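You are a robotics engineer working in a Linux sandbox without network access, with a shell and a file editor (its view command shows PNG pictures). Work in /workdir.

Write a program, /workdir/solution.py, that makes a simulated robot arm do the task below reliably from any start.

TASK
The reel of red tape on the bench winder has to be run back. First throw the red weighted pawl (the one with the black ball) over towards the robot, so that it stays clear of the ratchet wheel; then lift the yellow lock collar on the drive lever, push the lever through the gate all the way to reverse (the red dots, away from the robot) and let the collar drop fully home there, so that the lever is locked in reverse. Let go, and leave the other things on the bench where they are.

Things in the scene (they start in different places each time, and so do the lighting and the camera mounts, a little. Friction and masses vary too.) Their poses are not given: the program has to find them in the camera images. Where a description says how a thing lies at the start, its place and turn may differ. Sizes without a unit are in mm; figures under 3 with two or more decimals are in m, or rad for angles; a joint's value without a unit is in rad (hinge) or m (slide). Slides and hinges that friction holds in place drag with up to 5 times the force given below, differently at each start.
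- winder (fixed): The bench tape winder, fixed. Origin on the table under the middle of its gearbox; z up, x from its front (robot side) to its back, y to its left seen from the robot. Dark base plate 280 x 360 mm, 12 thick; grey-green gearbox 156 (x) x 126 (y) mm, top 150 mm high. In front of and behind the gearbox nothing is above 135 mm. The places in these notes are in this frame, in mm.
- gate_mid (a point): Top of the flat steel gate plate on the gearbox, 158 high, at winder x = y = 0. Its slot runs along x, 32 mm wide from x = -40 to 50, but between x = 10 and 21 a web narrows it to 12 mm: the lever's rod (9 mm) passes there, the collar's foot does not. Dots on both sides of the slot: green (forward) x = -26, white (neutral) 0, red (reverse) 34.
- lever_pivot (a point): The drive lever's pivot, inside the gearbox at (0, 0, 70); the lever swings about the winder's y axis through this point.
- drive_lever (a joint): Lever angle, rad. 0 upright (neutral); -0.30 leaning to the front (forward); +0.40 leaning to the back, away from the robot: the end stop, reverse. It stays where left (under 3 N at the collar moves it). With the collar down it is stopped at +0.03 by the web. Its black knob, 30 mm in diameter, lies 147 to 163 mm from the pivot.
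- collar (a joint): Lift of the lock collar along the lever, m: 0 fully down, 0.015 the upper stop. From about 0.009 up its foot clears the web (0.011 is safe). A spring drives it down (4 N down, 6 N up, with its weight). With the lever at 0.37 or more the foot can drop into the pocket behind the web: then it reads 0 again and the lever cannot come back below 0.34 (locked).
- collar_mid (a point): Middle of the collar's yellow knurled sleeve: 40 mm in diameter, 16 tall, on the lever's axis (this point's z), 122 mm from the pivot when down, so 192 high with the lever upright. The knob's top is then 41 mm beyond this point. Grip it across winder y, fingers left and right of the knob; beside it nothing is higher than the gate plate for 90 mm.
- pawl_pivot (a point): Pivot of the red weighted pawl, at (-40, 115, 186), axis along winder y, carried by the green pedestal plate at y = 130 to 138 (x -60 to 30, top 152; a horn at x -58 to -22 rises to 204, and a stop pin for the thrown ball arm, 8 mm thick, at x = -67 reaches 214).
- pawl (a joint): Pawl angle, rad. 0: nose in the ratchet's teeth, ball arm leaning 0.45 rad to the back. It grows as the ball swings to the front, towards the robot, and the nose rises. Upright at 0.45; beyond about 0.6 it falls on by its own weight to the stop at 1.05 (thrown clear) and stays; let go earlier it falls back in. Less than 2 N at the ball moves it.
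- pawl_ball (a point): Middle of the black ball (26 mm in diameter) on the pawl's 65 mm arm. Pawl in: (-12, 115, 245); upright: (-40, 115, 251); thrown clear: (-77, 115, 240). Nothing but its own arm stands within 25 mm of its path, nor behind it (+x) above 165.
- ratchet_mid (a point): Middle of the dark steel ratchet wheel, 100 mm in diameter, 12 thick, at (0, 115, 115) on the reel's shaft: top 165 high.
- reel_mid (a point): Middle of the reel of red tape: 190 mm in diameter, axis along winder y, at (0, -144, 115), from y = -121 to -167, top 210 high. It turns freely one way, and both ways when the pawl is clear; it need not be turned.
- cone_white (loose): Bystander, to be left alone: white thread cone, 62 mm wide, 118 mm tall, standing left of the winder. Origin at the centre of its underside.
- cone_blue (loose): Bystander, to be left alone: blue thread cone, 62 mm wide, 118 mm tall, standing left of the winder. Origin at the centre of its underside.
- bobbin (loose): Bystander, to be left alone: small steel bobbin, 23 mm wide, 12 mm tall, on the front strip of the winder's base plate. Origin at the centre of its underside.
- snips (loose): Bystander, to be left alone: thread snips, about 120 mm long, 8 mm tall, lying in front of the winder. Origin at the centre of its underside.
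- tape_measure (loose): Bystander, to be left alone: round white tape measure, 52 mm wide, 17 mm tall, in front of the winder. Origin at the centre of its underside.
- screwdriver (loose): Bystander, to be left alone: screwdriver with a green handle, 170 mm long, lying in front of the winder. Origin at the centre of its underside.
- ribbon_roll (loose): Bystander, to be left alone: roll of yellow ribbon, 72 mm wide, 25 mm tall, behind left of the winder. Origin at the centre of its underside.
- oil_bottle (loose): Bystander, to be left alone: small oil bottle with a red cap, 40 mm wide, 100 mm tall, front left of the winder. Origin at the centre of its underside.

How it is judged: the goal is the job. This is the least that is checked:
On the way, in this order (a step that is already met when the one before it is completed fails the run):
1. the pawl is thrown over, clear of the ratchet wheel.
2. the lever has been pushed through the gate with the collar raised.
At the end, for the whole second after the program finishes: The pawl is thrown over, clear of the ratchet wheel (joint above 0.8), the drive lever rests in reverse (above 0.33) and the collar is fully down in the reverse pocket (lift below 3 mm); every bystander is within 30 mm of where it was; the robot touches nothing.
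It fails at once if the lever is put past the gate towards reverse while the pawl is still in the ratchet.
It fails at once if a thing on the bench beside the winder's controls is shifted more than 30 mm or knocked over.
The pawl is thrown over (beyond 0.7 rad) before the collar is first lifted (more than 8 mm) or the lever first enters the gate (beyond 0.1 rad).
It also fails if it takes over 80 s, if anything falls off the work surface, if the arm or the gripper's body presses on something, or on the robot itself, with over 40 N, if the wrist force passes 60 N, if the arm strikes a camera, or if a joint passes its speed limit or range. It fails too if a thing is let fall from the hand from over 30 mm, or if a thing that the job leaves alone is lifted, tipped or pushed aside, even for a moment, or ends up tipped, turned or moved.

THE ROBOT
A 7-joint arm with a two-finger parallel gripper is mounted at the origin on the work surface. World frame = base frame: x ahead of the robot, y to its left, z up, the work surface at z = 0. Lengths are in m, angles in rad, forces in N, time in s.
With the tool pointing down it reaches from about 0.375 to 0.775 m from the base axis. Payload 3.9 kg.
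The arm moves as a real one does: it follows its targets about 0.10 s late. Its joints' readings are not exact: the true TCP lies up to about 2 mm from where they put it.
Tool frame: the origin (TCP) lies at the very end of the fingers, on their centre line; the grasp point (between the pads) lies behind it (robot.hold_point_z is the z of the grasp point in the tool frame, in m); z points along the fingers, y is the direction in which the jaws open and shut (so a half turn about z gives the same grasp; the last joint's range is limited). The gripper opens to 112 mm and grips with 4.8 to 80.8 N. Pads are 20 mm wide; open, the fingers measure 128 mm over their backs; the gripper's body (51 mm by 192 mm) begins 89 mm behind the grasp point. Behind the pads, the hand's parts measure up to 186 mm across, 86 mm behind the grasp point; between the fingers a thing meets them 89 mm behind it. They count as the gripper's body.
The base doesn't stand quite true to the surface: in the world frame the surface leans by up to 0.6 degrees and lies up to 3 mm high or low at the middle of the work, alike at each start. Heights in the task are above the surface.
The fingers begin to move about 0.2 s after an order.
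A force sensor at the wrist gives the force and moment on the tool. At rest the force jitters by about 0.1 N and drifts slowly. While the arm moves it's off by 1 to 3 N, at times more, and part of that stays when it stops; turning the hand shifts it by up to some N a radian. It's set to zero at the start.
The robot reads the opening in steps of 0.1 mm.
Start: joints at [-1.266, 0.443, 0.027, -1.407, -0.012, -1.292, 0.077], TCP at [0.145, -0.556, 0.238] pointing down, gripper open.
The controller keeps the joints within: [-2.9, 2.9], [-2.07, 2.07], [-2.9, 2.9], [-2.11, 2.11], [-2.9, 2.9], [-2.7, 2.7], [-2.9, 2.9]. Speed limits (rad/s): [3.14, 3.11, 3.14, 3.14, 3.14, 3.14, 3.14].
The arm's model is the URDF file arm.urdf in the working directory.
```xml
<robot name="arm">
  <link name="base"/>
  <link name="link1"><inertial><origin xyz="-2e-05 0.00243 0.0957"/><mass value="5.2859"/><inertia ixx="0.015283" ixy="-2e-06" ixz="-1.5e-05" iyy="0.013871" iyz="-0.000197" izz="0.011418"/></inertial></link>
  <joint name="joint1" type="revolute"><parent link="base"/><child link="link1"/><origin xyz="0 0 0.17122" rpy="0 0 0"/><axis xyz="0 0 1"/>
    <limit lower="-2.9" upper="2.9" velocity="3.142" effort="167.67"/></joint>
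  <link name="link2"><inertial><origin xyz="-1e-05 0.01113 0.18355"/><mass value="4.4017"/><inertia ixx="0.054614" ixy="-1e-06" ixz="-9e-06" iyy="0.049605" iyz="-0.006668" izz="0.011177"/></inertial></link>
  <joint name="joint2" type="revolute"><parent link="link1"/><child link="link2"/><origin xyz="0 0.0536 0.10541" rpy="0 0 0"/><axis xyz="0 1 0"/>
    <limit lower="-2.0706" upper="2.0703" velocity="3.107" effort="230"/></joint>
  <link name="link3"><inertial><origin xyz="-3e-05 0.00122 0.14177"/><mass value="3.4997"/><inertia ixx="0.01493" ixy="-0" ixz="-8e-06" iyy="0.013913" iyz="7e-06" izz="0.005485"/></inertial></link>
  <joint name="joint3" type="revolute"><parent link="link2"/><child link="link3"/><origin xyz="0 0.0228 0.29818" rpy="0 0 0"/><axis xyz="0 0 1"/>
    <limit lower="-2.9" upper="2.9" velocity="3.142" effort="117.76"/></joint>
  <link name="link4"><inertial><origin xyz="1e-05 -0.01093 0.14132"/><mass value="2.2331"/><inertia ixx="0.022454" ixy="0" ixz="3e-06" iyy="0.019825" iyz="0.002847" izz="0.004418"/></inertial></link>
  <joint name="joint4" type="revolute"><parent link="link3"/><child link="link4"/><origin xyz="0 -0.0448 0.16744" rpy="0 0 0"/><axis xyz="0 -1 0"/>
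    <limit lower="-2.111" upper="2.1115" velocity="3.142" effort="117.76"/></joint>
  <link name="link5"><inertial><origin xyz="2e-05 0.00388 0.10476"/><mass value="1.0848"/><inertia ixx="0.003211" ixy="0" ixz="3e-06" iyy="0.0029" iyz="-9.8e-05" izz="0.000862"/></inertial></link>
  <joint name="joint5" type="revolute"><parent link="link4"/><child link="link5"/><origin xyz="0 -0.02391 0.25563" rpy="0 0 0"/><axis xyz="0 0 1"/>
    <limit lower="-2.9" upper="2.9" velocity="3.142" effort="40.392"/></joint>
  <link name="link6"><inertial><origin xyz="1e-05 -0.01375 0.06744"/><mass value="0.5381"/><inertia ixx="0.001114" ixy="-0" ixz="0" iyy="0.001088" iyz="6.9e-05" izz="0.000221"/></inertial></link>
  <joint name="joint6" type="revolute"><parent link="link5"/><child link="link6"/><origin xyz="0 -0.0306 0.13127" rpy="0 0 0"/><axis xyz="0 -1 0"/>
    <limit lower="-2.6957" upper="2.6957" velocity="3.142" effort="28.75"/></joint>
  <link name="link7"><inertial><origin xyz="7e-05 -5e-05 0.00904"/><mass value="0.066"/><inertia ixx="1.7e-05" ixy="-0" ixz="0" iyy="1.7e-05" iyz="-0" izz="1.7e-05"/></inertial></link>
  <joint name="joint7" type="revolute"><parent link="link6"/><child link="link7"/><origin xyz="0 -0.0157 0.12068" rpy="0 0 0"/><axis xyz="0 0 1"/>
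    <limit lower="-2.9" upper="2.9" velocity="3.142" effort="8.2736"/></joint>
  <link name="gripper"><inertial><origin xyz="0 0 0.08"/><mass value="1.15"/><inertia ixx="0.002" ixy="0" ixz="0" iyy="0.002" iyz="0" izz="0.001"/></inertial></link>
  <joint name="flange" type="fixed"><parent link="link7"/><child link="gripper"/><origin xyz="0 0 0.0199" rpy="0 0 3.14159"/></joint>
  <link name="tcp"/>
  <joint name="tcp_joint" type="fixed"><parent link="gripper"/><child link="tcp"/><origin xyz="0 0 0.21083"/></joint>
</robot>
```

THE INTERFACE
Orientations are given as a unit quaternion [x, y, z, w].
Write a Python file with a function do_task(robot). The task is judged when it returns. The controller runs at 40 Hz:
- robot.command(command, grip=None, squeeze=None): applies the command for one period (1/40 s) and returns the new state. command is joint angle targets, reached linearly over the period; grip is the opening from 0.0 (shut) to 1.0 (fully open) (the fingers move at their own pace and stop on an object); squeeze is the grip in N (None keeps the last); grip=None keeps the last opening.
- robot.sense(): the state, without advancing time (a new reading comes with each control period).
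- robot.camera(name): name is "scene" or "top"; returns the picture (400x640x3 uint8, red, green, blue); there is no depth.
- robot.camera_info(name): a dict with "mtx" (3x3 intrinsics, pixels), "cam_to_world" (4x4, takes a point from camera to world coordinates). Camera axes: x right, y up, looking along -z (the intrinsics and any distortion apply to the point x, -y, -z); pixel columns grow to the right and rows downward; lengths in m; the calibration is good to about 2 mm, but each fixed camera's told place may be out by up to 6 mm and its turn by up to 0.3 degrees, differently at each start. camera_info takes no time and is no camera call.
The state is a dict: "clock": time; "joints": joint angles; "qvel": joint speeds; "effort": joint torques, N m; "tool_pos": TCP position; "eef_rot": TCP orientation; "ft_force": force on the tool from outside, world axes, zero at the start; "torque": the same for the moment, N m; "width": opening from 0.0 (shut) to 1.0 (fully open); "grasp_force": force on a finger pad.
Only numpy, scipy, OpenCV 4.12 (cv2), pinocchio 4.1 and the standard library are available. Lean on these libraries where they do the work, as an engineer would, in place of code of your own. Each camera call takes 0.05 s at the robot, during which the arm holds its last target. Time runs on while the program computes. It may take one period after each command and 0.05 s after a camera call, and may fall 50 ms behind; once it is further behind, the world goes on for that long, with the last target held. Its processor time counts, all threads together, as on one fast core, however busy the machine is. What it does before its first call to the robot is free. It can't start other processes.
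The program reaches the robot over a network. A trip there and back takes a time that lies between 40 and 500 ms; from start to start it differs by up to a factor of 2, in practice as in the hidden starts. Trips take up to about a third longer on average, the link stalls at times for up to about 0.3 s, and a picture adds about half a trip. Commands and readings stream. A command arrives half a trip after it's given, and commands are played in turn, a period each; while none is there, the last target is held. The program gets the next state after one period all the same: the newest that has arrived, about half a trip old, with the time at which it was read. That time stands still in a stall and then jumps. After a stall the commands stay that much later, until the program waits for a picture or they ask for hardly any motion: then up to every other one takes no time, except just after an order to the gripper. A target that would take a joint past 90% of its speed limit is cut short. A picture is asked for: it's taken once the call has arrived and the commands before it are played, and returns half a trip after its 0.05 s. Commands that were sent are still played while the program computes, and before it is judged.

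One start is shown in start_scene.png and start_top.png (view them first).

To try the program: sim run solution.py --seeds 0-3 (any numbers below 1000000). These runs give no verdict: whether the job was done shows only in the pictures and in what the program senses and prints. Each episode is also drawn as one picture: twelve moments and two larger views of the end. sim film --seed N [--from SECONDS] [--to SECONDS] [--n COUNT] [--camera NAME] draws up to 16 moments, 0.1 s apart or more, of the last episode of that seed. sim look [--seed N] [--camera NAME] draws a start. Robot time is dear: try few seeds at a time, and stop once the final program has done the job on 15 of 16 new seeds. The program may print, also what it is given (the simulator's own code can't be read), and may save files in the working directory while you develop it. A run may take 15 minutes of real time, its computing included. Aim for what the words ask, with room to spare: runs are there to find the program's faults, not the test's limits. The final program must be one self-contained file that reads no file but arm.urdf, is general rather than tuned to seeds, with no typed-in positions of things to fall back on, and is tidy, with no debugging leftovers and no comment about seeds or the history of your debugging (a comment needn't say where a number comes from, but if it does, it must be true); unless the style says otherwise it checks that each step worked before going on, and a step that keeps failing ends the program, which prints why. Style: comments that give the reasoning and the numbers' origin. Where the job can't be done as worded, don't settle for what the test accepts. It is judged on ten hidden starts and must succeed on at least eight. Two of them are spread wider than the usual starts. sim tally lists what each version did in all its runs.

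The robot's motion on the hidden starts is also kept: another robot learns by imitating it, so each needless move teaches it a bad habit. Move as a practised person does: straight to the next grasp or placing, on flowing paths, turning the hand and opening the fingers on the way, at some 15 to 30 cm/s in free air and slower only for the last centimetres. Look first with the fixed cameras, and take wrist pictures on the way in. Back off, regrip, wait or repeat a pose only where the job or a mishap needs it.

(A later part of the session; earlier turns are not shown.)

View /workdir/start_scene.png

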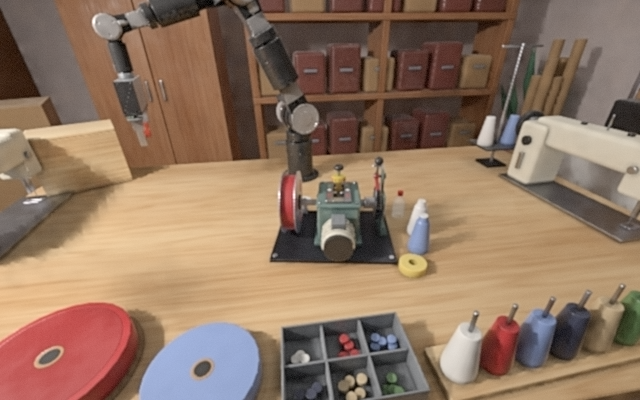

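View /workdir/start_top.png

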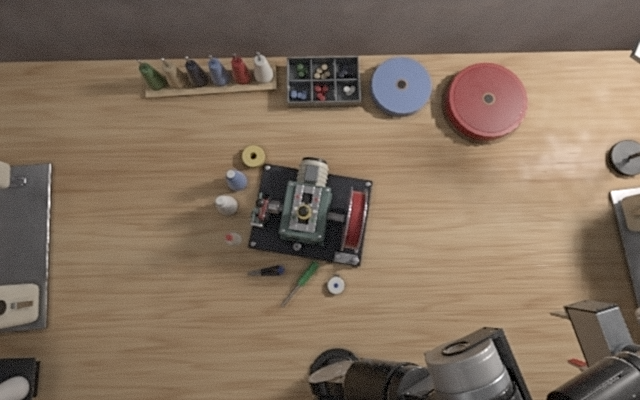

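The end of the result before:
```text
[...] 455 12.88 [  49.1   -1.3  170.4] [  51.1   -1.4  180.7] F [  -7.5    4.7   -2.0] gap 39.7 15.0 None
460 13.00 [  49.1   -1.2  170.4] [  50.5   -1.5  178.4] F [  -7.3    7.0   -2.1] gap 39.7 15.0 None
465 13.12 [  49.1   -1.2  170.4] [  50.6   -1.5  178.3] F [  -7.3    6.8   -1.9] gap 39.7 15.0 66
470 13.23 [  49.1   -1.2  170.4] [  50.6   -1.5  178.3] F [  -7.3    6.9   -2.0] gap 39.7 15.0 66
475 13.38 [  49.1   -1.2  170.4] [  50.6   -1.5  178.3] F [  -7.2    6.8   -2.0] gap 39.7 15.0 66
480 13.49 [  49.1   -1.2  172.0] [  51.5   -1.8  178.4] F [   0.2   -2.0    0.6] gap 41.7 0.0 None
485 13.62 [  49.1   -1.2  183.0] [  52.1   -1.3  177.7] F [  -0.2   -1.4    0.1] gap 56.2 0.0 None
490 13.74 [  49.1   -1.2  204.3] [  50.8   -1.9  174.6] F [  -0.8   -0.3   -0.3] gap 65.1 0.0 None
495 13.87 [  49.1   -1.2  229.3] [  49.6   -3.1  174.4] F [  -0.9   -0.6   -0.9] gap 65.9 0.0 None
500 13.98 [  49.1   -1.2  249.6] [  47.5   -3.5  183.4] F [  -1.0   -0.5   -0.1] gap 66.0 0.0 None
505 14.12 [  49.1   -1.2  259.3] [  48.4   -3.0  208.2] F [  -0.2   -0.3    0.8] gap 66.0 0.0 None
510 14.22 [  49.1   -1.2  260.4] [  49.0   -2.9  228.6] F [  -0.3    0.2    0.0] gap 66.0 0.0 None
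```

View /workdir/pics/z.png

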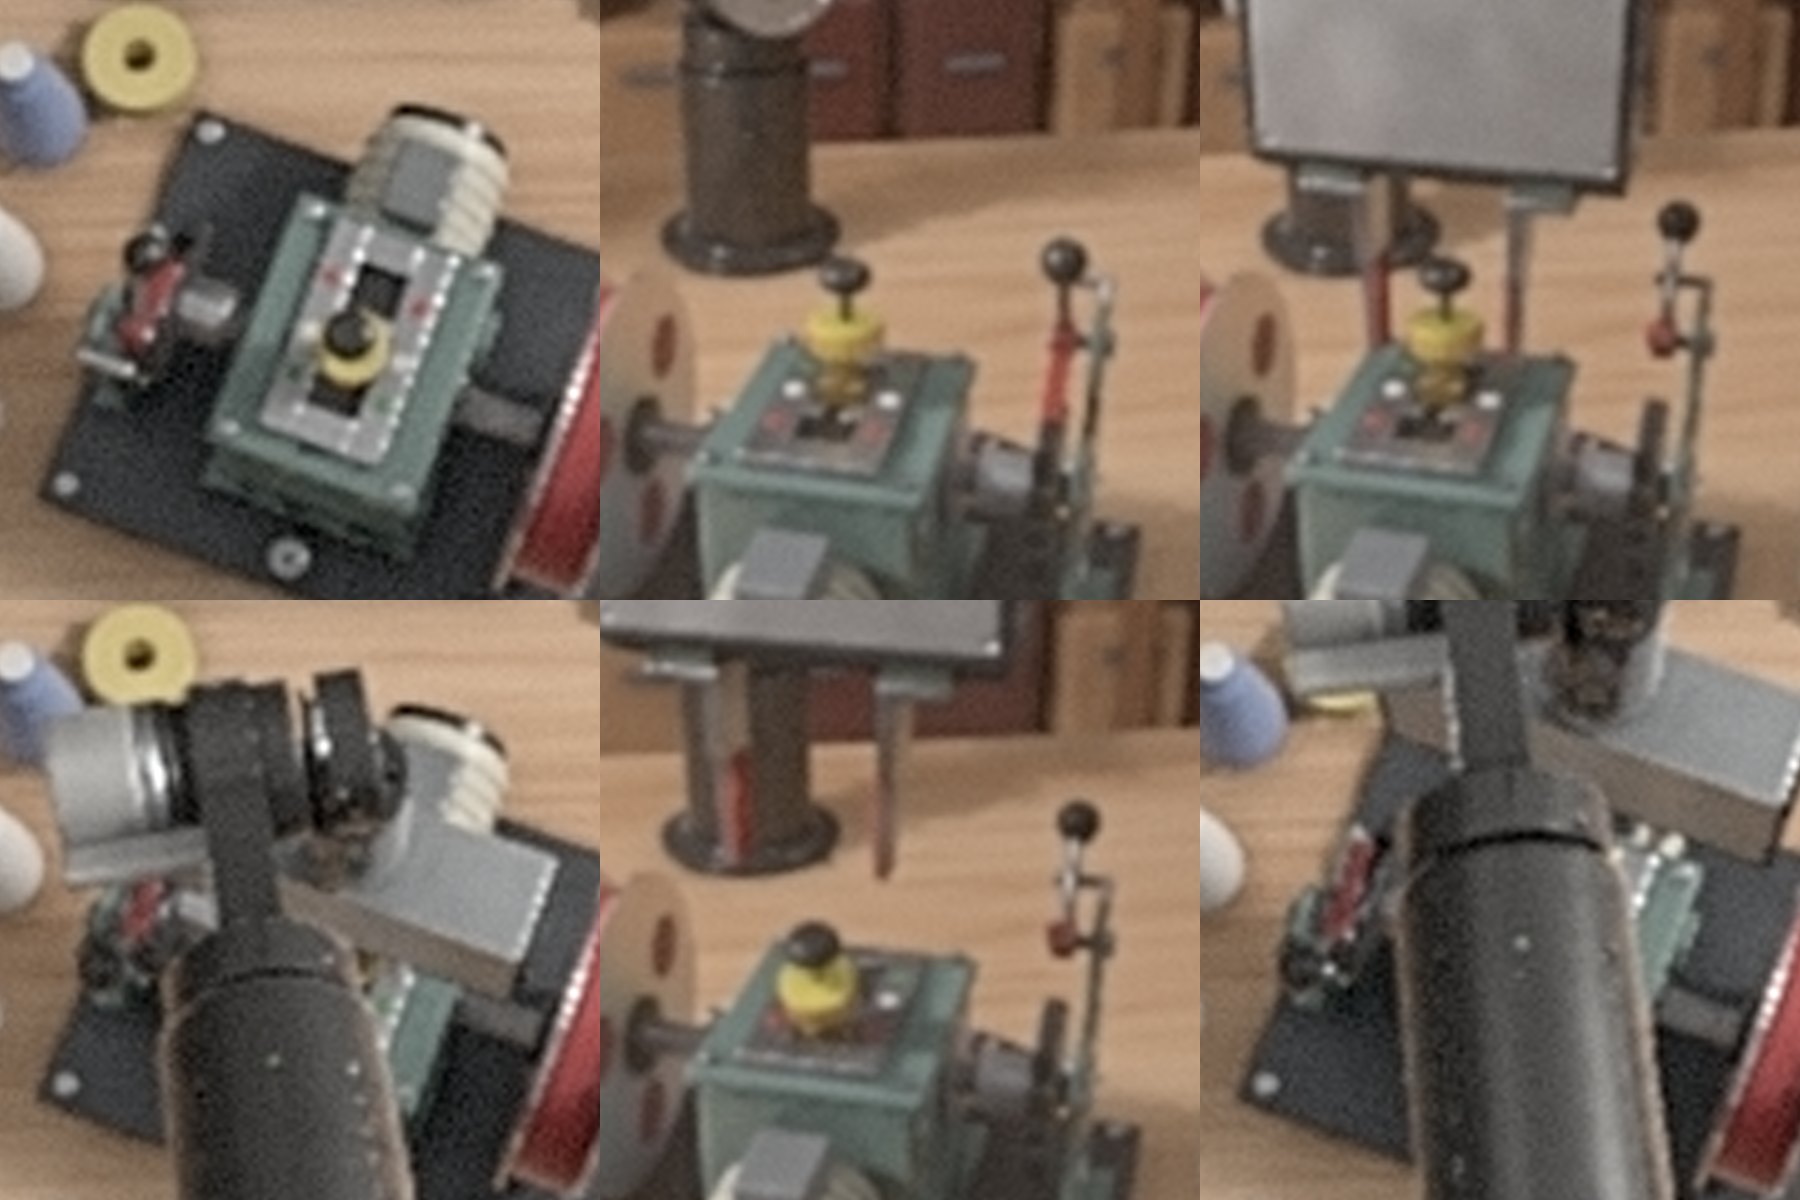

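```bash
cd /workdir; cat > dev/j.py <<'E'
import sys,glob,pickle,numpy as np,pinocchio as pin
f=sorted(glob.glob('data/r*.pkl'))[-1]
log,pics,info=pickle.load(open(f,'rb'))
m=pin.buildModelFromUrdf('arm.urdf');d=m.createData();np.set_printoptions(suppress=True,linewidth=250,formatter={'float':lambda x:f'{x:6.1f}'})
Q=np.array([l[0] for l in log]);M=np.array([l[3]['joints'] for l in log]);T=np.array([l[3]['clock'] for l in log])
for lag in range(10,20):print(lag,np.std(Q[30-lag:200-lag]-M[30:200],0)*1e3)
L=14
for i in list(range(20,240,8))+list(range(300,len(log),5)):
    S=log[i][3];J=pin.computeFrameJacobian(m,d,M[i],m.getFrameId('tcp'),pin.LOCAL_WORLD_ALIGNED)
    tau=S['effort']-pin.computeGeneralizedGravity(m,d,M[i])+J.T@np.r_[S['ft_force'],0,0,0]
    k=[0,1,3,5,6]
    print(i,'v',(Q[i-L+1]-Q[i-L-1])[k]*20e3,'vm',S['qvel'][k]*1e3,'e',(Q[i-L]-M[i])[k]*1e3,'tau',tau[k],'ext',(J.T@np.r_[S['ft_force'],0,0,0])[k[:4]])
print(J[:3]*1e3,M[-1]*100)
E
python dev/j.py
```

```text
10 [  23.0   22.0    0.0   23.7    3.1    8.6   11.2]
11 [  16.1   17.1    0.0   17.5    3.0    6.7    7.6]
12 [   9.6   12.1    0.0   11.3    2.8    4.9    4.3]
13 [   3.9    7.2    0.0    5.2    2.6    3.3    1.6]
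14 [   5.3    3.2    0.0    2.7    2.4    2.2    3.0]
15 [  11.1    4.5    0.0    8.4    2.2    2.6    5.9]
16 [  17.3    9.2    0.0   14.7    2.0    4.0    8.9]
17 [  23.4   14.3    0.0   21.1    1.9    5.7   11.7]
18 [  29.4   19.4    0.0   27.6    1.7    7.5   14.3]
19 [  35.2   24.6    0.0   34.0    1.6    9.3   16.9]
20 v [ 105.8  -93.2 -107.8   18.2   16.4] vm [ 135.8 -118.4 -153.0   29.8   27.8] e [   1.7   -3.1   -2.4    1.3    0.5] tau [  15.7  -25.6   -8.0    1.3    0.5] ext [  -0.6    0.2   -0.2   -0.0]
28 v [ 369.1 -283.4 -312.3   40.8   73.0] vm [ 409.8 -309.9 -322.8   36.5   84.1] e [  -9.4    6.5    7.9   -0.4   -2.2] tau [  18.7  -24.4   -8.3    1.5    0.5] ext [  -0.4    0.4   -0.1    0.2]
36 v [ 520.8 -306.7 -308.3   16.8  136.8] vm [ 531.4 -305.8 -295.4   11.7  143.0] e [ -13.3    7.9    6.6    0.7   -3.8] tau [  15.7  -17.9   -6.4    1.4    0.5] ext [   0.1   -0.4    0.4    0.1]
44 v [ 569.9 -241.2 -215.9  -10.2  179.9] vm [ 574.2 -237.0 -212.0   -2.4  183.1] e [ -10.2    5.0    2.6    0.6   -3.3] tau [  16.1  -16.2   -6.3    1.1    0.5] ext [   0.2    0.2   -0.0    0.1]
52 v [ 608.5 -167.4 -125.3  -27.0  213.5] vm [ 609.7 -163.9 -119.2    1.9  217.7] e [ -10.8    3.9    1.1   -3.2   -3.8] tau [  16.5  -15.1   -5.6   -0.8    0.6] ext [   0.4   -0.1    0.3    0.2]
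60 v [ 630.6  -86.7  -36.5  -35.4  231.8] vm [ 631.0  -80.1  -23.1  -35.9  234.5] e [ -16.4    3.4   -0.2   -4.7   -6.0] tau [  16.2  -14.0   -5.2   -1.4    0.6] ext [   0.3   -0.4    0.3   -0.0]
68 v [ 632.5   -2.6   50.0  -38.3  230.9] vm [ 631.6   -2.3   -1.7  -38.8  231.0] e [  -5.8    1.5    1.9   -5.3   -1.9] tau [  15.8  -11.9    4.1   -1.7    0.6] ext [   0.2    0.3   -0.5   -0.2]
76 v [ 613.0   80.1  133.3  -39.3  211.0] vm [ 609.9   55.7  144.9  -40.4  211.2] e [ -15.8    7.4    2.6   -4.6   -5.0] tau [  14.8   23.2    6.8   -1.4    0.5] ext [  -0.0   -0.1    0.0   -0.1]
84 v [ 576.4  156.8  212.3  -42.1  177.2] vm [ 572.8  164.5  216.4  -43.5  177.0] e [ -10.2    8.5    2.5   -4.8   -2.6] tau [  14.0   20.2    7.9   -1.3    0.5] ext [  -0.4   -0.3    0.4    0.1]
92 v [ 528.9  223.6  285.8  -49.4  138.5] vm [ 525.0  230.2  290.6  -48.7  136.2] e [  -9.4    7.4    1.3   -4.7   -1.8] tau [  13.2   20.5    8.0   -1.6    0.5] ext [  -0.6   -0.5    0.2   -0.2]
100 v [ 478.0  277.1  351.7  -62.6  108.5] vm [ 473.2  281.0  354.6  -63.7  105.8] e [ -12.5    4.1   -2.7   -3.9   -2.3] tau [  13.5   21.1    8.2   -1.4    0.5] ext [   0.1   -0.1    0.2    0.1]
108 v [ 432.0  313.7  405.5  -81.7  106.2] vm [ 426.5  320.7  408.7  -82.7  108.7] e [ -11.4    3.2   -4.0   -3.4   -2.6] tau [  13.1   21.0    8.1   -1.6    0.5] ext [  -0.0   -0.1   -0.1   -0.1]
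116 v [ 392.7  332.5  431.2  -92.1  139.5] vm [ 389.6  333.7  433.8  -90.2  146.9] e [  -7.2    5.5   -0.8   -4.1   -2.7] tau [  12.8   20.9    7.2   -1.8    0.5] ext [  -0.2    0.3   -0.6   -0.4]
124 v [ 361.9  318.3  389.1  -70.5  232.4] vm [ 363.6  316.3  377.3  -58.5  247.7] e [  -6.7    5.7    0.4   -4.9   -5.1] tau [  12.7   18.3    7.1   -1.3    0.6] ext [  -0.2   -0.2    0.3    0.2]
132 v [ 323.1  252.1  252.7   -6.7  321.7] vm [ 317.7  244.8  242.2   -5.4  310.9] e [  -6.1    6.5    2.7   -6.0   -5.4] tau [  11.5   16.0    6.2   -1.4    0.6] ext [  -0.1   -0.1    0.1   -0.0]
140 v [ 243.2   89.8   10.8   73.9  246.4] vm [ 248.7  138.3   45.0    3.7  249.3] e [   1.3    9.6    6.5   -1.0    2.4] tau [   8.5    7.3    3.2    0.9    0.6] ext [  -0.3   -0.2    0.3    0.1]
148 v [ 135.4 -204.6 -367.7  160.0  144.8] vm [ 126.2 -163.3 -371.9  141.9  138.7] e [  -3.0   -2.3    4.6   -1.9   -2.2] tau [   9.5  -30.1   -7.6    1.4    0.5] ext [   0.4    1.0   -0.5    0.1]
156 v [  97.7 -193.3 -318.7  123.1  105.0] vm [  91.5 -198.9 -308.2  124.1  108.7] e [  -2.9   -0.9    5.3   -2.6   -3.0] tau [  10.5  -17.4   -7.7    1.2    0.5] ext [  -1.1   -1.0    0.8    0.2]
164 v [  99.6 -179.3 -289.2  107.5  106.1] vm [ 101.8 -195.3 -302.3  108.3  108.9] e [  -2.8   -0.0    5.9   -2.0   -3.2] tau [  10.6  -19.8   -7.5    1.3    0.5] ext [  -0.4    0.0   -0.1   -0.1]
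172 v [ 103.7 -170.5 -269.1   96.0  109.5] vm [ 101.5 -175.0 -255.3   90.1   96.7] e [  -2.2    1.6    4.5   -1.1   -2.1] tau [   9.5  -15.0   -6.5    1.1    0.5] ext [  -0.0    0.2   -0.5   -0.3]
180 v [   7.2  -11.3  -17.6    6.2    7.6] vm [  -1.5   -1.8   -5.8    3.5    0.8] e [  -0.8    1.1    0.0    0.3    0.2] tau [   8.1  -12.8   -5.6    1.1    0.5] ext [   0.0   -0.0   -0.3   -0.2]
188 v [ -90.8  -41.6   89.9 -129.3  -96.4] vm [ -98.3  -41.5   89.5 -174.9 -140.2] e [  -2.5    0.2    2.9   -0.2    2.6] tau [ -18.3  -22.2    8.3   -2.0   -0.6] ext [   0.6    0.5   -0.8   -0.4]
196 v [-310.0  -92.1   57.8 -142.6 -317.1] vm [-339.1 -101.7   60.7 -133.1 -315.0] e [   1.9    1.4    1.5   -0.2    6.4] tau [ -14.7  -17.0    4.4   -1.7   -0.6] ext [   0.3   -0.6    0.0   -0.3]
204 v [-340.8  -69.8  -46.6  -16.0 -343.4] vm [-344.2  -68.2   -0.4   -5.6 -342.1] e [   7.8    2.5   -1.0   -1.8    8.8] tau [ -13.3  -16.8   -6.6   -1.5   -0.6] ext [  -0.3   -0.0   -0.3   -0.2]
212 v [-270.7  -64.4 -161.5  102.2 -269.2] vm [-254.7  -61.2 -192.9  128.5 -235.0] e [   3.5    1.8   -1.8    1.6    2.6] tau [  -6.3  -15.4   -8.7    1.5   -0.5] ext [  -0.6   -0.4   -0.0   -0.2]
220 v [ -55.6   40.8 -287.5  329.2  -46.0] vm [ -49.8   -1.9 -299.2  333.5  -49.3] e [   0.3    1.4   -0.7   -0.7   -1.3] tau [  -6.8    4.0   -8.1    1.3   -0.5] ext [  -0.5   -0.2   -0.4   -0.5]
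228 v [  -0.5   97.7 -236.5  334.0   10.4] vm [   0.1   99.6 -229.2  323.4    1.2] e [   0.1    7.6    4.9   -6.8    0.5] tau [  -8.5   17.7   -6.9    1.3   -0.2] ext [  -0.2    0.4   -0.5   -0.3]
236 v [  -0.2   83.5 -158.8  242.1    8.2] vm [   1.3  114.4 -157.6  242.2   26.4] e [   0.1    6.7    0.8   -1.2    2.3] tau [  -8.4   16.9   -6.2    1.3    0.6] ext [  -0.2   -0.0   -0.1   -0.1]
300 v [  -0.9   -0.5   -0.7    0.3   -0.9] vm [   1.5    0.5   -3.0    1.1   -0.5] e [   0.0    0.2    0.4    0.7   -0.4] tau [ -10.2   11.9   -6.2   -1.0    0.3] ext [  -1.9   -2.9   -1.3   -2.4]
305 v [  -0.9   -0.5   -0.7    0.3   -0.9] vm [  -1.2    2.0    0.3   -2.5   -3.8] e [  -0.0    0.1    0.3    0.7   -0.5] tau [ -10.5   11.7   -6.4   -1.0    0.3] ext [  -1.9   -2.8   -1.4   -2.4]
310 v [  -0.9   -0.5   -0.8    0.3   -0.9] vm [   1.4    0.7    3.2   -0.5    0.2] e [  -0.2    0.1    0.2    0.8   -0.6] tau [ -10.6   11.4   -6.5   -1.0    0.3] ext [  -1.9   -2.9   -1.3   -2.4]
315 v [  -0.9   -0.5   -0.7    0.3   -0.9] vm [  -1.0    0.5   -2.4    2.5    1.4] e [  -0.3    0.0    0.1    0.8   -0.7] tau [ -10.8   11.4   -6.7   -1.0    0.2] ext [  -1.8   -2.8   -1.4   -2.4]
320 v [  -0.9   -0.5   -0.7    0.3   -0.9] vm [  -0.1   -0.2    2.0   -0.7   -0.2] e [  -0.4   -0.1    0.0    0.9   -0.8] tau [ -11.1    9.3   -5.8   -1.2    0.2] ext [  -1.9   -2.8   -1.3   -2.4]
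325 v [  -0.5  -26.2   39.1  -65.3   -2.9] vm [  -1.6    0.9   19.9  -28.9   -2.2] e [  -0.5   -2.8    3.5   -4.3   -1.1] tau [ -11.5   -5.9    6.3   -1.7   -0.0] ext [  -1.9    0.3    0.5    0.5]
330 v [  -0.5  -25.7   39.7  -65.4   -2.8] vm [  -2.0   -0.1   51.4  -77.7    0.2] e [  -0.6   -6.0    4.8   -6.8   -1.5] tau [ -11.5  -17.0    5.9   -1.9   -0.3] ext [  -1.2    2.2   -0.3    0.8]
335 v [  -0.4  -25.2   40.3  -65.5   -2.8] vm [  -1.3  -42.7   51.8  -88.5  -21.6] e [  -0.7   -5.9    2.3   -2.7   -1.8] tau [ -11.5  -18.1    5.4   -2.0   -0.7] ext [  -0.3    2.7   -1.1    0.4]
340 v [  -0.1  -12.4   20.5  -32.8   -1.3] vm [  -5.9  -44.1   35.6  -66.3   -7.3] e [  -0.4   -4.6    3.2   -3.1   -1.1] tau [  -9.4  -14.3    4.2   -2.0   -0.6] ext [   0.2    3.1   -2.1   -0.1]
345 v [  -0.1   -0.1   -0.1    0.0   -0.1] vm [  -1.8   -6.5    3.2   -5.3   -3.9] e [   0.0   -1.0    1.3    0.6   -0.5] tau [  -9.4  -15.3    5.4   -1.7   -0.6] ext [   0.5    3.4   -2.4   -0.2]
350 v [   0.0    0.0    0.0   -0.0    0.0] vm [   1.4   -5.1    0.9   -0.9   -1.0] e [   0.1   -0.7    1.1    1.0   -0.3] tau [  -9.6  -16.2    5.4   -1.7   -0.6] ext [   0.4    3.4   -2.7   -0.5]
355 v [   0.1    0.0    0.0   -0.0    0.1] vm [  -4.2    0.5    6.6   -6.5   -1.5] e [   0.1   -0.5    0.8    1.4   -0.1] tau [  -9.8  -15.5    5.7   -1.8   -0.6] ext [   0.3    3.5   -3.4   -0.9]
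360 v [  -7.7   17.2   27.3  -10.0   -8.2] vm [  -6.2   -0.1   29.6  -25.7  -13.2] e [   0.2    0.4    0.3    3.3    0.3] tau [ -10.2   -4.7    6.1   -1.8   -0.6] ext [   0.8    4.1   -5.1   -2.0]
365 v [ -17.0   38.1   59.8  -21.4  -18.1] vm [ -17.1    8.9   33.9   -7.6  -22.3] e [   0.5    3.6   -0.2    4.3    0.9] tau [ -10.1   21.8    4.7   -1.7   -0.5] ext [   0.8   11.8   -9.8   -2.0]
370 v [ -25.2   57.6   88.6  -30.6  -26.8] vm [ -24.8   53.9   93.4  -32.7  -27.0] e [   0.3    5.4    1.8    4.2    1.0] tau [ -10.7   18.9    7.0   -1.7   -0.5] ext [   1.0   10.7   -9.2   -2.1]
375 v [ -31.8   74.9  112.3  -36.8  -33.7] vm [ -33.1   73.4  121.0  -41.0  -37.8] e [   0.7    4.9   -0.2    5.2    1.6] tau [ -10.4   18.3    6.5   -1.8   -0.5] ext [   0.9    8.9   -8.6   -2.4]
380 v [ -36.2   89.0  129.4  -39.7  -38.4] vm [ -37.9   85.7  139.2  -44.2  -38.1] e [   0.8    4.9   -1.2    5.8    1.7] tau [ -10.3   18.4    6.6   -1.7   -0.5] ext [   0.8    7.4   -7.7   -2.5]
385 v [ -38.5   98.9  138.9  -39.3  -40.7] vm [ -41.0   96.9  144.1  -38.3  -40.8] e [   0.7    5.9   -0.8    5.8    1.4] tau [ -10.5   18.1    6.3   -1.9   -0.5] ext [   0.4    5.8   -7.1   -2.8]
390 v [ -38.6  103.7  140.5  -36.1  -40.8] vm [ -38.5  102.3  143.7  -34.6  -39.0] e [   1.2    5.4   -2.6    6.2    1.7] tau [ -10.0   17.5    6.5   -1.7   -0.5] ext [   0.4    4.0   -5.8   -2.7]
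395 v [ -36.7  102.9  134.5  -30.9  -38.8] vm [ -36.1   96.6  132.5  -29.0  -36.7] e [   1.3    5.9   -2.8    6.1    1.6] tau [ -10.1   17.4    6.2   -1.8   -0.5] ext [  -0.1    3.3   -5.4   -2.8]
400 v [ -33.2   96.3  121.6  -24.7  -34.9] vm [ -32.7   93.7  118.3  -22.5  -34.8] e [   0.7    7.8   -0.4    5.5    0.9] tau [  -9.8   17.2    5.9   -1.8   -0.5] ext [   0.2    3.5   -5.5   -2.8]
405 v [ -28.1   84.4  103.2  -18.4  -29.5] vm [ -27.3   78.2   97.1  -17.0  -28.8] e [   1.0    6.6   -1.8    5.7    1.2] tau [  -9.8   15.9    6.1   -1.8   -0.5] ext [   0.0    2.7   -5.1   -2.8]
410 v [ -22.0   67.7   80.6  -12.6  -23.1] vm [ -20.5   64.5   76.7  -11.7  -22.2] e [   0.5    8.2    0.2    5.3    0.6] tau [  -9.8   15.6    6.1   -1.5   -0.5] ext [  -0.0    2.7   -4.8   -2.6]
415 v [ -15.1   47.2   55.1   -7.6  -15.8] vm [ -12.5   42.0   45.1   -5.0  -14.0] e [   0.6    7.8   -0.3    5.2    0.7] tau [  -9.7   15.3    5.5   -1.8   -0.5] ext [   0.0    2.9   -5.1   -2.8]
420 v [  -7.9   24.1   27.7   -3.5   -8.3] vm [  -4.9   21.8   22.8   -1.1   -6.6] e [   0.3    8.7    0.8    5.0    0.4] tau [  -9.4   14.7    5.7   -1.7   -0.5] ext [   0.3    2.7   -4.8   -2.6]
425 v [  -0.8    1.0    1.1   -0.0   -0.8] vm [   0.2   -1.1    1.1   -0.7   -3.1] e [   0.1    9.2    1.3    5.0    0.2] tau [  -9.5   15.6    5.7   -1.7   -0.5] ext [   0.4    2.9   -4.9   -2.7]
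430 v [  -0.4   -0.2   -0.4    0.2   -0.4] vm [  -0.7    1.1   -2.5    0.4   -3.5] e [   0.1    9.2    1.2    5.0    0.2] tau [  -9.6   15.5    5.7   -1.7   -0.5] ext [   0.5    2.9   -5.0   -2.7]
435 v [  -0.4   -0.2   -0.3    0.1   -0.4] vm [   1.3    1.5   -2.0    1.0   -0.2] e [   0.0    9.1    1.2    5.1    0.2] tau [  -9.7   15.5    5.5   -1.7   -0.5] ext [   0.5    3.0   -5.1   -2.7]
440 v [  -0.3   -0.2   -0.3    0.1   -0.3] vm [   0.8    0.2    0.7    3.5   -0.6] e [   0.0    9.1    1.2    5.1    0.2] tau [  -8.3   14.8   -1.7   -0.3   -0.4] ext [   0.4    2.8   -4.9   -2.6]
445 v [   7.2   -1.5  -74.6   73.0   10.0] vm [   1.2   -1.2  -56.0   63.8    0.1] e [   0.7    8.9   -4.6   10.4    1.2] tau [  -5.7   13.8   -7.6    1.4   -0.1] ext [   0.9    2.3   -4.5   -2.5]
450 v [   7.3   -0.9  -73.9   72.9   10.1] vm [   1.9   -1.7  -72.6   83.2   -0.6] e [   1.6    8.8   -5.8   10.3    2.4] tau [  -2.0   13.3   -6.7    1.3    0.3] ext [   2.5    2.1   -3.9   -2.2]
455 v [   7.3   -0.3  -73.2   72.8   10.1] vm [   0.9   -1.7  -66.7   81.2    9.9] e [   2.4    8.7   -5.1    7.7    2.8] tau [   2.5   12.9   -6.6    1.3    0.5] ext [   4.5    1.7   -3.1   -1.6]
460 v [   3.7    0.1  -36.3   36.3    5.1] vm [   0.1   -1.2  -17.6   21.4    1.3] e [   3.3    8.7   -7.8    9.4    3.3] tau [   4.0   12.8   -5.4    1.3    0.5] ext [   5.7    1.6   -2.5   -1.2]
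465 v [   0.3    0.2    0.3   -0.1    0.3] vm [   1.3    0.1   -1.2   -1.3    4.4] e [   3.3    8.7   -7.4    8.7    3.2] tau [   3.9   12.8   -6.1    1.4    0.5] ext [   5.6    1.5   -2.5   -1.2]
470 v [   0.8    0.4    0.7   -0.3    0.7] vm [  -1.6    0.1   -0.4   -2.3    2.1] e [   3.4    8.8   -7.3    8.7    3.2] tau [   4.2   13.0   -6.0    1.4    0.5] ext [   5.6    1.6   -2.5   -1.2]
475 v [   0.5    0.3    0.5   -0.2    0.5] vm [   0.8   -0.8   -2.5    1.1   -2.0] e [   3.5    8.8   -7.2    8.6    3.2] tau [   4.2   13.1   -5.8    1.4    0.5] ext [   5.6    1.6   -2.5   -1.2]
480 v [   0.0    0.0    0.0    0.0    0.0] vm [  -9.9   -4.7   -0.3   61.1   -0.5] e [   3.8    8.9   -7.4    6.8    3.2] tau [  -2.7   11.2   -3.5    1.0    0.5] ext [  -1.2   -0.3   -0.1   -0.3]
485 v [   0.0    0.0    0.0    0.0    0.0] vm [  -1.6   23.8  -22.3   11.1    6.6] e [   3.7    8.1   -6.6    3.1    1.9] tau [   2.6   18.7   -7.0    1.0    0.5] ext [  -0.7    0.0   -0.4   -0.3]
490 v [   0.0   -0.9    1.6   -2.5   -0.1] vm [   0.4   23.2   -9.5   -1.6    1.5] e [   3.7    4.8   -3.8    2.4    1.2] tau [   7.4   13.9   -5.4    0.6    0.5] ext [  -0.0    0.3   -0.6   -0.3]
495 v [   0.3  -49.8   86.8 -136.5   -4.5] vm [   2.0   -0.2   53.1 -206.5   -3.4] e [   3.7    1.6   -0.4    1.5    0.8] tau [  11.8   -7.1    9.2   -2.2    0.5] ext [  -0.1    0.7   -0.9   -0.4]
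500 v [   0.8 -112.6  222.5 -334.9  -10.6] vm [  11.5  -87.7  256.9 -362.0    0.2] e [   2.6   -5.4   -0.8    6.2   -0.1] tau [   9.5  -28.0    9.2   -2.2    0.1] ext [  -0.0    0.2   -0.6   -0.4]
505 v [   1.3 -131.0  326.7 -457.5  -13.4] vm [   2.3 -133.5  323.9 -424.6   -0.3] e [   1.8   -5.1   -5.5   10.0   -1.7] tau [   9.4  -16.2    6.6   -1.6   -0.4] ext [  -0.1   -0.5    0.2   -0.1]
510 v [   1.6 -100.5  333.3 -433.6  -11.7] vm [  -0.1  -98.7  314.4 -404.7   -9.3] e [   1.7   -7.3    2.6   -2.0   -2.4] tau [   9.8  -14.9    6.7   -1.6   -0.5] ext [   0.2   -0.0   -0.1   -0.1]
[[   0.4  -45.9   65.2  447.3  -41.0  350.0    0.0]
 [ 618.5   -2.5  563.1   30.0  334.3   30.6   -0.0]
 [  -0.0 -617.6  -55.0  383.3  -50.7    8.8    0.0]] [   5.5   52.0    2.7 -130.8   -3.2 -128.8   47.3]
```

```bash
cd /workdir; cat > dev/j2.py <<'E'
import sys,glob,pickle,numpy as np,pinocchio as pin
from scipy.signal import lfilter
f=sorted(glob.glob('data/r*.pkl'))[-1]
log,pics,info=pickle.load(open(f,'rb'))
m=pin.buildModelFromUrdf('arm.urdf');d=m.createData();np.set_printoptions(suppress=True,linewidth=250,formatter={'float':lambda x:f'{x:6.1f}'})
Q=np.array([l[0] for l in log]);M=np.array([l[3]['joints'] for l in log]);T=np.array([l[3]['clock'] for l in log]);V=np.array([l[3]['qvel'] for l in log])
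U=np.array([l[3]['effort']-pin.computeGeneralizedGravity(m,d,l[3]['joints']) for l in log]);F=np.array([l[3]['ft_force'] for l in log])
# free-motion regression: dU = kp de - kd dv + ki e dt
n=np.arange(20,236);t0=np.median(T[n]-n/40)
for j in(0,1,3,5):
  best=[]
  for dl in np.arange(.15,.4,.004):
    qd=np.interp(T[n]-t0-dl,np.arange(len(Q))/40,Q[:,j]);e=qd-M[n,j];vd=np.interp(T[n]-t0-dl,np.arange(len(Q))/40,np.gradient(Q[:,j])*40)
    A=np.c_[e,V[n,j],vd,np.cumsum(e*np.r_[0,np.diff(T[n])]),M[n,j],np.ones(len(n))]
    x,*_=np.linalg.lstsq(A,U[n,j],rcond=None);best.append((np.std(A@x-U[n,j]),dl,x))
  best.sort(key=lambda b:b[0]);print(j,best[0])
n=np.arange(245,len(log));t0=np.median(T[n]-n/40)
for i in range(316,500,3):
    e=np.array([np.interp(T[i]-t0-.335,np.arange(len(Q))/40,Q[:,j]) for j in range(7)])-M[i]
    k=[0,1,3,5];kp=np.array([2500,2500,1640,430])
    print(i,e[k]*1e3,U[i,k],'I',U[i,k]-kp*e[k],'F',F[i],f'{np.linalg.norm(F[i]):.1f}',log[i][3]['torque'])
E
python dev/j2.py
```

```text
0 (np.float64(0.9334360347097566), np.float64(0.2500000000000001), array([2340.9, -168.0,  -63.5, 8965.9, -735.3, -906.2]))
1 (np.float64(4.062423730341424), np.float64(0.30200000000000016), array([2814.5, -165.7,   87.5,  208.4,    5.5,  -17.8]))
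3 (np.float64(1.538663506678818), np.float64(0.24200000000000008), array([1238.8,  -46.7,  -59.3,  327.2,  -40.3,  -62.5]))
5 (np.float64(0.28059843408965157), np.float64(0.2580000000000001), array([ 355.0,   -4.9,  -18.0,   47.2,   -9.0,  -10.7]))
316 [  -0.3   -0.0    0.1    0.8] [  -9.1   14.2   -5.3    1.5] I [  -8.3   14.2   -5.5    1.1] F [  -6.5   -3.6    6.2] 9.7 [  -0.6    1.3   -0.1]
319 [  -0.4   -0.0    0.0    0.9] [  -9.2   12.2   -4.4    1.2] I [  -8.2   12.3   -4.5    0.9] F [  -6.6   -3.5    6.1] 9.7 [  -0.6    1.3   -0.2]
322 [  -0.4   -1.1    1.5   -1.4] [  -9.3    3.2    1.1   -0.4] I [  -8.2    6.0   -1.3    0.2] F [  -3.5   -3.4    4.7] 6.8 [  -0.5    0.6   -0.1]
325 [  -0.5   -3.4    4.4   -5.8] [  -9.6   -6.1    5.8   -2.2] I [  -8.3    2.3   -1.4    0.3] F [   1.9   -3.2   -0.7] 3.8 [  -0.4   -0.5   -0.1]
328 [  -0.5   -5.1    5.3   -7.4] [ -10.0  -12.6    6.4   -2.7] I [  -8.6    0.3   -2.2    0.5] F [   3.0   -2.7   -4.2] 5.8 [  -0.2   -0.8   -0.1]
331 [  -0.6   -6.8    4.7   -6.9] [ -10.4  -22.5    6.1   -2.7] I [  -8.9   -5.4   -1.7    0.2] F [   2.8   -1.7   -4.2] 5.3 [   0.1   -0.8   -0.1]
334 [  -0.7   -7.0    3.5   -4.8] [ -11.1  -21.5    6.4   -2.5] I [  -9.3   -4.1    0.6   -0.4] F [   1.8    0.2   -4.5] 4.8 [   0.5   -0.6   -0.1]
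337 [  -0.7   -5.7    3.0   -3.4] [ -11.4  -19.9    6.7   -2.3] I [  -9.7   -5.6    1.7   -0.8] F [   1.1   -0.5   -5.3] 5.4 [   0.3   -0.5   -0.1]
340 [  -0.4   -4.3    2.7   -2.5] [  -9.6  -17.4    6.4   -1.9] I [  -8.6   -6.6    1.9   -0.8] F [  -0.3    0.3   -5.4] 5.5 [   0.4   -0.3   -0.1]
343 [  -0.0   -1.7    1.4    0.3] [ -10.0  -17.5    7.3   -1.5] I [  -9.9  -13.3    5.0   -1.7] F [  -0.4    0.8   -5.5] 5.6 [   0.4   -0.1   -0.0]
346 [   0.0   -1.0    1.3    0.7] [ -10.0  -18.9    7.8   -1.4] I [ -10.0  -16.4    5.7   -1.7] F [  -0.8    0.9   -5.7] 5.8 [   0.4    0.0   -0.0]
349 [   0.1   -0.8    1.1    0.9] [ -10.0  -19.5    8.1   -1.3] I [ -10.2  -17.6    6.3   -1.7] F [  -1.1    0.7   -5.8] 5.9 [   0.3    0.1   -0.0]
352 [   0.1   -0.6    1.0    1.2] [  -9.9  -19.7    8.5   -1.1] I [ -10.1  -18.3    6.9   -1.6] F [  -1.7    0.3   -5.7] 5.9 [   0.3    0.2   -0.0]
355 [   0.1   -0.5    0.8    1.4] [ -10.1  -19.1    9.0   -0.9] I [ -10.4  -17.9    7.7   -1.5] F [  -2.5    0.4   -5.8] 6.4 [   0.3    0.4   -0.0]
358 [   0.1   -0.1    0.6    2.2] [ -10.5  -14.4   10.2   -0.4] I [ -10.8  -14.2    9.2   -1.3] F [  -4.1    1.1   -6.0] 7.4 [   0.4    0.8   -0.1]
361 [   0.0    1.4    0.8    3.4] [ -11.1   -4.0   11.6    0.3] I [ -11.2   -7.6   10.4   -1.2] F [  -5.9    1.1   -6.3] 8.7 [   0.4    1.2   -0.1]
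364 [   0.0    3.8    0.7    3.9] [ -10.9    7.5   11.9    0.5] I [ -11.0   -2.0   10.8   -1.2] F [  -6.1    1.0   -6.7] 9.1 [   0.4    1.4   -0.1]
367 [   0.0    5.7    2.8    3.5] [ -11.5    8.6   17.1    0.2] I [ -11.5   -5.7   12.5   -1.2] F [  -5.5    2.0  -18.4] 19.4 [   0.5    1.3   -0.0]
370 [  -0.1    6.3    3.2    3.7] [ -11.8    8.3   16.2    0.3] I [ -11.5   -7.5   11.0   -1.3] F [  -5.5    1.6  -17.8] 18.7 [   0.5    1.3    0.0]
373 [  -0.1    6.5    2.9    4.1] [ -11.5    8.7   15.6    0.5] I [ -11.2   -7.6   10.9   -1.3] F [  -6.4    1.3  -16.1] 17.3 [   0.5    1.4    0.0]
376 [  -0.0    6.7    2.4    4.5] [ -11.4    9.7   15.0    0.6] I [ -11.2   -7.0   11.1   -1.3] F [  -6.3    1.4  -13.9] 15.3 [   0.4    1.5    0.0]
379 [  -0.0    6.9    2.0    4.7] [ -11.3   10.5   14.6    0.7] I [ -11.2   -6.7   11.2   -1.3] F [  -6.5    1.5  -12.7] 14.3 [   0.4    1.6    0.0]
382 [   0.1    7.2    1.6    5.0] [ -11.1   11.5   13.9    0.8] I [ -11.3   -6.4   11.3   -1.4] F [  -7.1    1.0  -10.2] 12.4 [   0.4    1.6    0.0]
385 [   0.1    7.4    1.3    5.2] [ -10.9   12.3   13.3    0.9] I [ -11.2   -6.2   11.3   -1.3] F [  -7.9    0.5   -8.8] 11.8 [   0.3    1.7    0.0]
388 [   0.2    7.6    1.0    5.3] [ -10.6   13.0   12.8    1.0] I [ -11.1   -6.0   11.2   -1.3] F [  -7.9    0.9   -7.5] 11.0 [   0.2    1.7    0.0]
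391 [   0.3    7.9    0.6    5.4] [ -10.3   13.8   12.1    1.0] I [ -11.0   -6.1   11.1   -1.3] F [  -8.1    0.3   -5.0] 9.6 [   0.1    1.8    0.0]
394 [   0.4    8.2    0.4    5.4] [ -10.0   14.2   11.6    1.0] I [ -11.0   -6.2   11.0   -1.3] F [  -7.8    0.2   -4.6] 9.1 [   0.1    1.8    0.0]
397 [   0.4    8.3    0.3    5.4] [ -10.0   13.9   11.5    1.0] I [ -11.0   -6.9   11.0   -1.3] F [  -7.6   -0.4   -4.9] 9.0 [   0.1    1.7    0.0]
400 [   0.5    8.4    0.4    5.3] [ -10.0   13.7   11.4    1.0] I [ -11.1   -7.3   10.8   -1.3] F [  -7.8    0.3   -4.6] 9.0 [   0.1    1.7    0.0]
403 [   0.4    8.5    0.5    5.3] [  -9.9   13.4   11.3    1.0] I [ -11.0   -7.7   10.5   -1.3] F [  -7.9    0.4   -3.8] 8.8 [   0.1    1.8    0.0]
406 [   0.4    8.5    0.6    5.2] [  -9.9   13.2   11.1    1.0] I [ -10.8   -8.2   10.2   -1.2] F [  -7.8   -0.1   -3.0] 8.4 [   0.1    1.8    0.0]
409 [   0.4    8.7    0.7    5.2] [  -9.8   13.0   10.9    1.0] I [ -10.7   -8.7    9.8   -1.2] F [  -7.8   -0.0   -3.5] 8.5 [   0.1    1.7    0.0]
412 [   0.3    8.7    0.8    5.1] [  -9.8   12.7   10.8    1.0] I [ -10.5   -9.2    9.5   -1.2] F [  -7.7    0.2   -3.6] 8.5 [   0.2    1.7    0.0]
415 [   0.3    8.9    1.0    5.1] [  -9.7   12.4   10.6    1.0] I [ -10.4   -9.8    9.1   -1.2] F [  -7.9    0.1   -3.5] 8.6 [   0.1    1.7    0.0]
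418 [   0.2    9.0    1.1    5.0] [  -9.7   12.2   10.6    1.0] I [ -10.3  -10.3    8.7   -1.2] F [  -7.3    0.5   -3.3] 8.1 [   0.2    1.7    0.0]
421 [   0.2    9.1    1.2    5.0] [  -9.7   12.0   10.4    1.0] I [ -10.1  -10.8    8.4   -1.2] F [  -7.5    0.4   -3.5] 8.3 [   0.2    1.7    0.0]
424 [   0.1    9.2    1.3    5.0] [  -9.9   12.6   10.6    1.0] I [ -10.2  -10.4    8.4   -1.2] F [  -7.7    0.4   -3.5] 8.4 [   0.2    1.7   -0.0]
427 [   0.1    9.2    1.3    5.0] [ -10.0   12.7   10.7    1.0] I [ -10.4  -10.2    8.6   -1.2] F [  -7.6    0.5   -3.5] 8.4 [   0.2    1.7   -0.0]
430 [   0.1    9.2    1.2    5.0] [ -10.0   12.6   10.6    1.0] I [ -10.3  -10.3    8.6   -1.2] F [  -7.6    0.8   -3.6] 8.4 [   0.2    1.7    0.0]
433 [   0.1    9.1    1.2    5.1] [ -10.1   12.5   10.6    1.0] I [ -10.3  -10.3    8.6   -1.2] F [  -7.6    0.6   -3.7] 8.4 [   0.2    1.7    0.0]
436 [   0.0    9.1    1.2    5.1] [ -10.2   12.4   10.5    1.0] I [ -10.2  -10.4    8.6   -1.2] F [  -7.6    0.7   -3.5] 8.4 [   0.2    1.7   -0.0]
439 [   0.0    9.1    1.2    5.1] [  -9.2   12.1    6.0    1.8] I [  -9.3  -10.6    4.1   -0.4] F [  -7.7    0.7   -3.4] 8.5 [   0.2    1.7   -0.0]
442 [   0.4    9.0   -2.5    8.6] [  -7.9   11.7   -2.2    3.6] I [  -8.8  -10.8    1.8   -0.1] F [  -7.6    0.6   -3.5] 8.4 [   0.2    1.7   -0.0]
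445 [   0.8    8.9   -5.7   11.5] [  -6.6   11.5   -3.2    4.0] I [  -8.7  -10.8    6.2   -1.0] F [  -7.3    1.5   -2.7] 7.9 [   0.4    1.7   -0.0]
448 [   1.4    8.8   -6.3   11.2] [  -5.1   11.2   -2.6    3.6] I [  -8.5  -10.8    7.7   -1.2] F [  -6.6    3.1   -2.7] 7.7 [   0.8    1.5   -0.0]
451 [   1.9    8.8   -6.5   10.4] [  -3.8   11.1   -3.0    3.3] I [  -8.5  -10.8    7.6   -1.2] F [  -5.9    5.2   -2.6] 8.3 [   1.2    1.4   -0.0]
454 [   2.4    8.7   -6.8    9.7] [  -2.5   11.1   -3.4    3.0] I [  -8.4  -10.8    7.7   -1.1] F [  -5.5    6.5   -2.1] 8.7 [   1.5    1.2   -0.0]
457 [   2.9    8.7   -7.0    9.1] [  -1.4   11.1   -3.1    2.7] I [  -8.7  -10.7    8.5   -1.2] F [  -4.6    7.9   -2.2] 9.4 [   1.8    1.1    0.0]
460 [   3.3    8.7   -7.8    9.4] [  -1.7   11.2   -2.9    2.5] I [  -9.8  -10.7    9.9   -1.6] F [  -4.2    9.2   -2.1] 10.3 [   2.0    1.0    0.1]
463 [   3.3    8.7   -7.4    8.7] [  -1.7   11.2   -3.6    2.6] I [  -9.9  -10.6    8.5   -1.2] F [  -4.2    9.1   -2.0] 10.2 [   2.0    1.0    0.1]
466 [   3.3    8.8   -7.4    8.7] [  -1.6   11.3   -3.6    2.6] I [  -9.9  -10.6    8.5   -1.1] F [  -4.4    9.1   -1.7] 10.3 [   2.0    1.1    0.1]
469 [   3.3    8.8   -7.3    8.7] [  -1.5   11.4   -3.4    2.6] I [  -9.9  -10.5    8.6   -1.1] F [  -4.3    9.0   -1.8] 10.2 [   2.0    1.1    0.1]
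472 [   3.4    8.8   -7.3    8.7] [  -1.4   11.5   -3.4    2.6] I [  -9.9  -10.5    8.6   -1.1] F [  -4.3    9.1   -1.9] 10.3 [   2.0    1.0    0.1]
475 [   3.5    8.8   -7.2    8.6] [  -1.4   11.5   -3.3    2.6] I [ -10.1  -10.6    8.5   -1.1] F [  -4.1    9.0   -2.0] 10.1 [   2.0    1.1    0.1]
478 [   3.5    8.8   -7.2    8.6] [  -1.4   11.5   -3.3    2.6] I [ -10.1  -10.6    8.5   -1.1] F [  -4.3    9.0   -2.0] 10.2 [   2.0    1.1    0.1]
481 [   3.6    8.9   -7.4    5.5] [  -0.5   14.4   -4.6    1.2] I [  -9.6   -7.8    7.5   -1.2] F [  -0.6    1.0   -0.2] 1.1 [   0.1    0.1    0.0]
484 [   3.6    8.7   -7.2    3.7] [   2.1   19.6   -7.1    1.3] I [  -6.9   -2.2    4.8   -0.3] F [  -0.2    1.2    0.4] 1.3 [   0.1    0.0    0.0]
487 [   3.7    6.8   -5.2    2.6] [   5.1   16.9   -6.0    1.3] I [  -4.1    0.0    2.6    0.2] F [  -0.4   -0.1    0.2] 0.4 [  -0.0    0.1   -0.0]
490 [   3.7    4.8   -3.8    2.3] [   7.4   13.6   -4.8    0.9] I [  -1.9    1.7    1.3   -0.1] F [  -0.9   -0.0   -0.3] 1.0 [   0.0    0.1    0.0]
493 [   3.7    3.0   -2.0   -0.4] [  10.1    6.9    3.1   -1.9] I [   0.9   -0.6    6.3   -1.7] F [   0.2   -0.4   -0.0] 0.4 [   0.0    0.0   -0.0]
496 [   3.7    0.3    1.4   -0.3] [  12.0  -10.8   10.5   -1.7] I [   2.8  -11.6    8.2   -1.6] F [  -1.4   -0.1   -1.0] 1.8 [   0.0    0.1    0.0]
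499 [   2.9   -5.3    1.4    3.3] [  10.0  -29.8   10.3   -1.7] I [   2.7  -16.5    8.1   -3.1] F [  -1.9   -0.4   -0.7] 2.0 [   0.0    0.1   -0.0]
```

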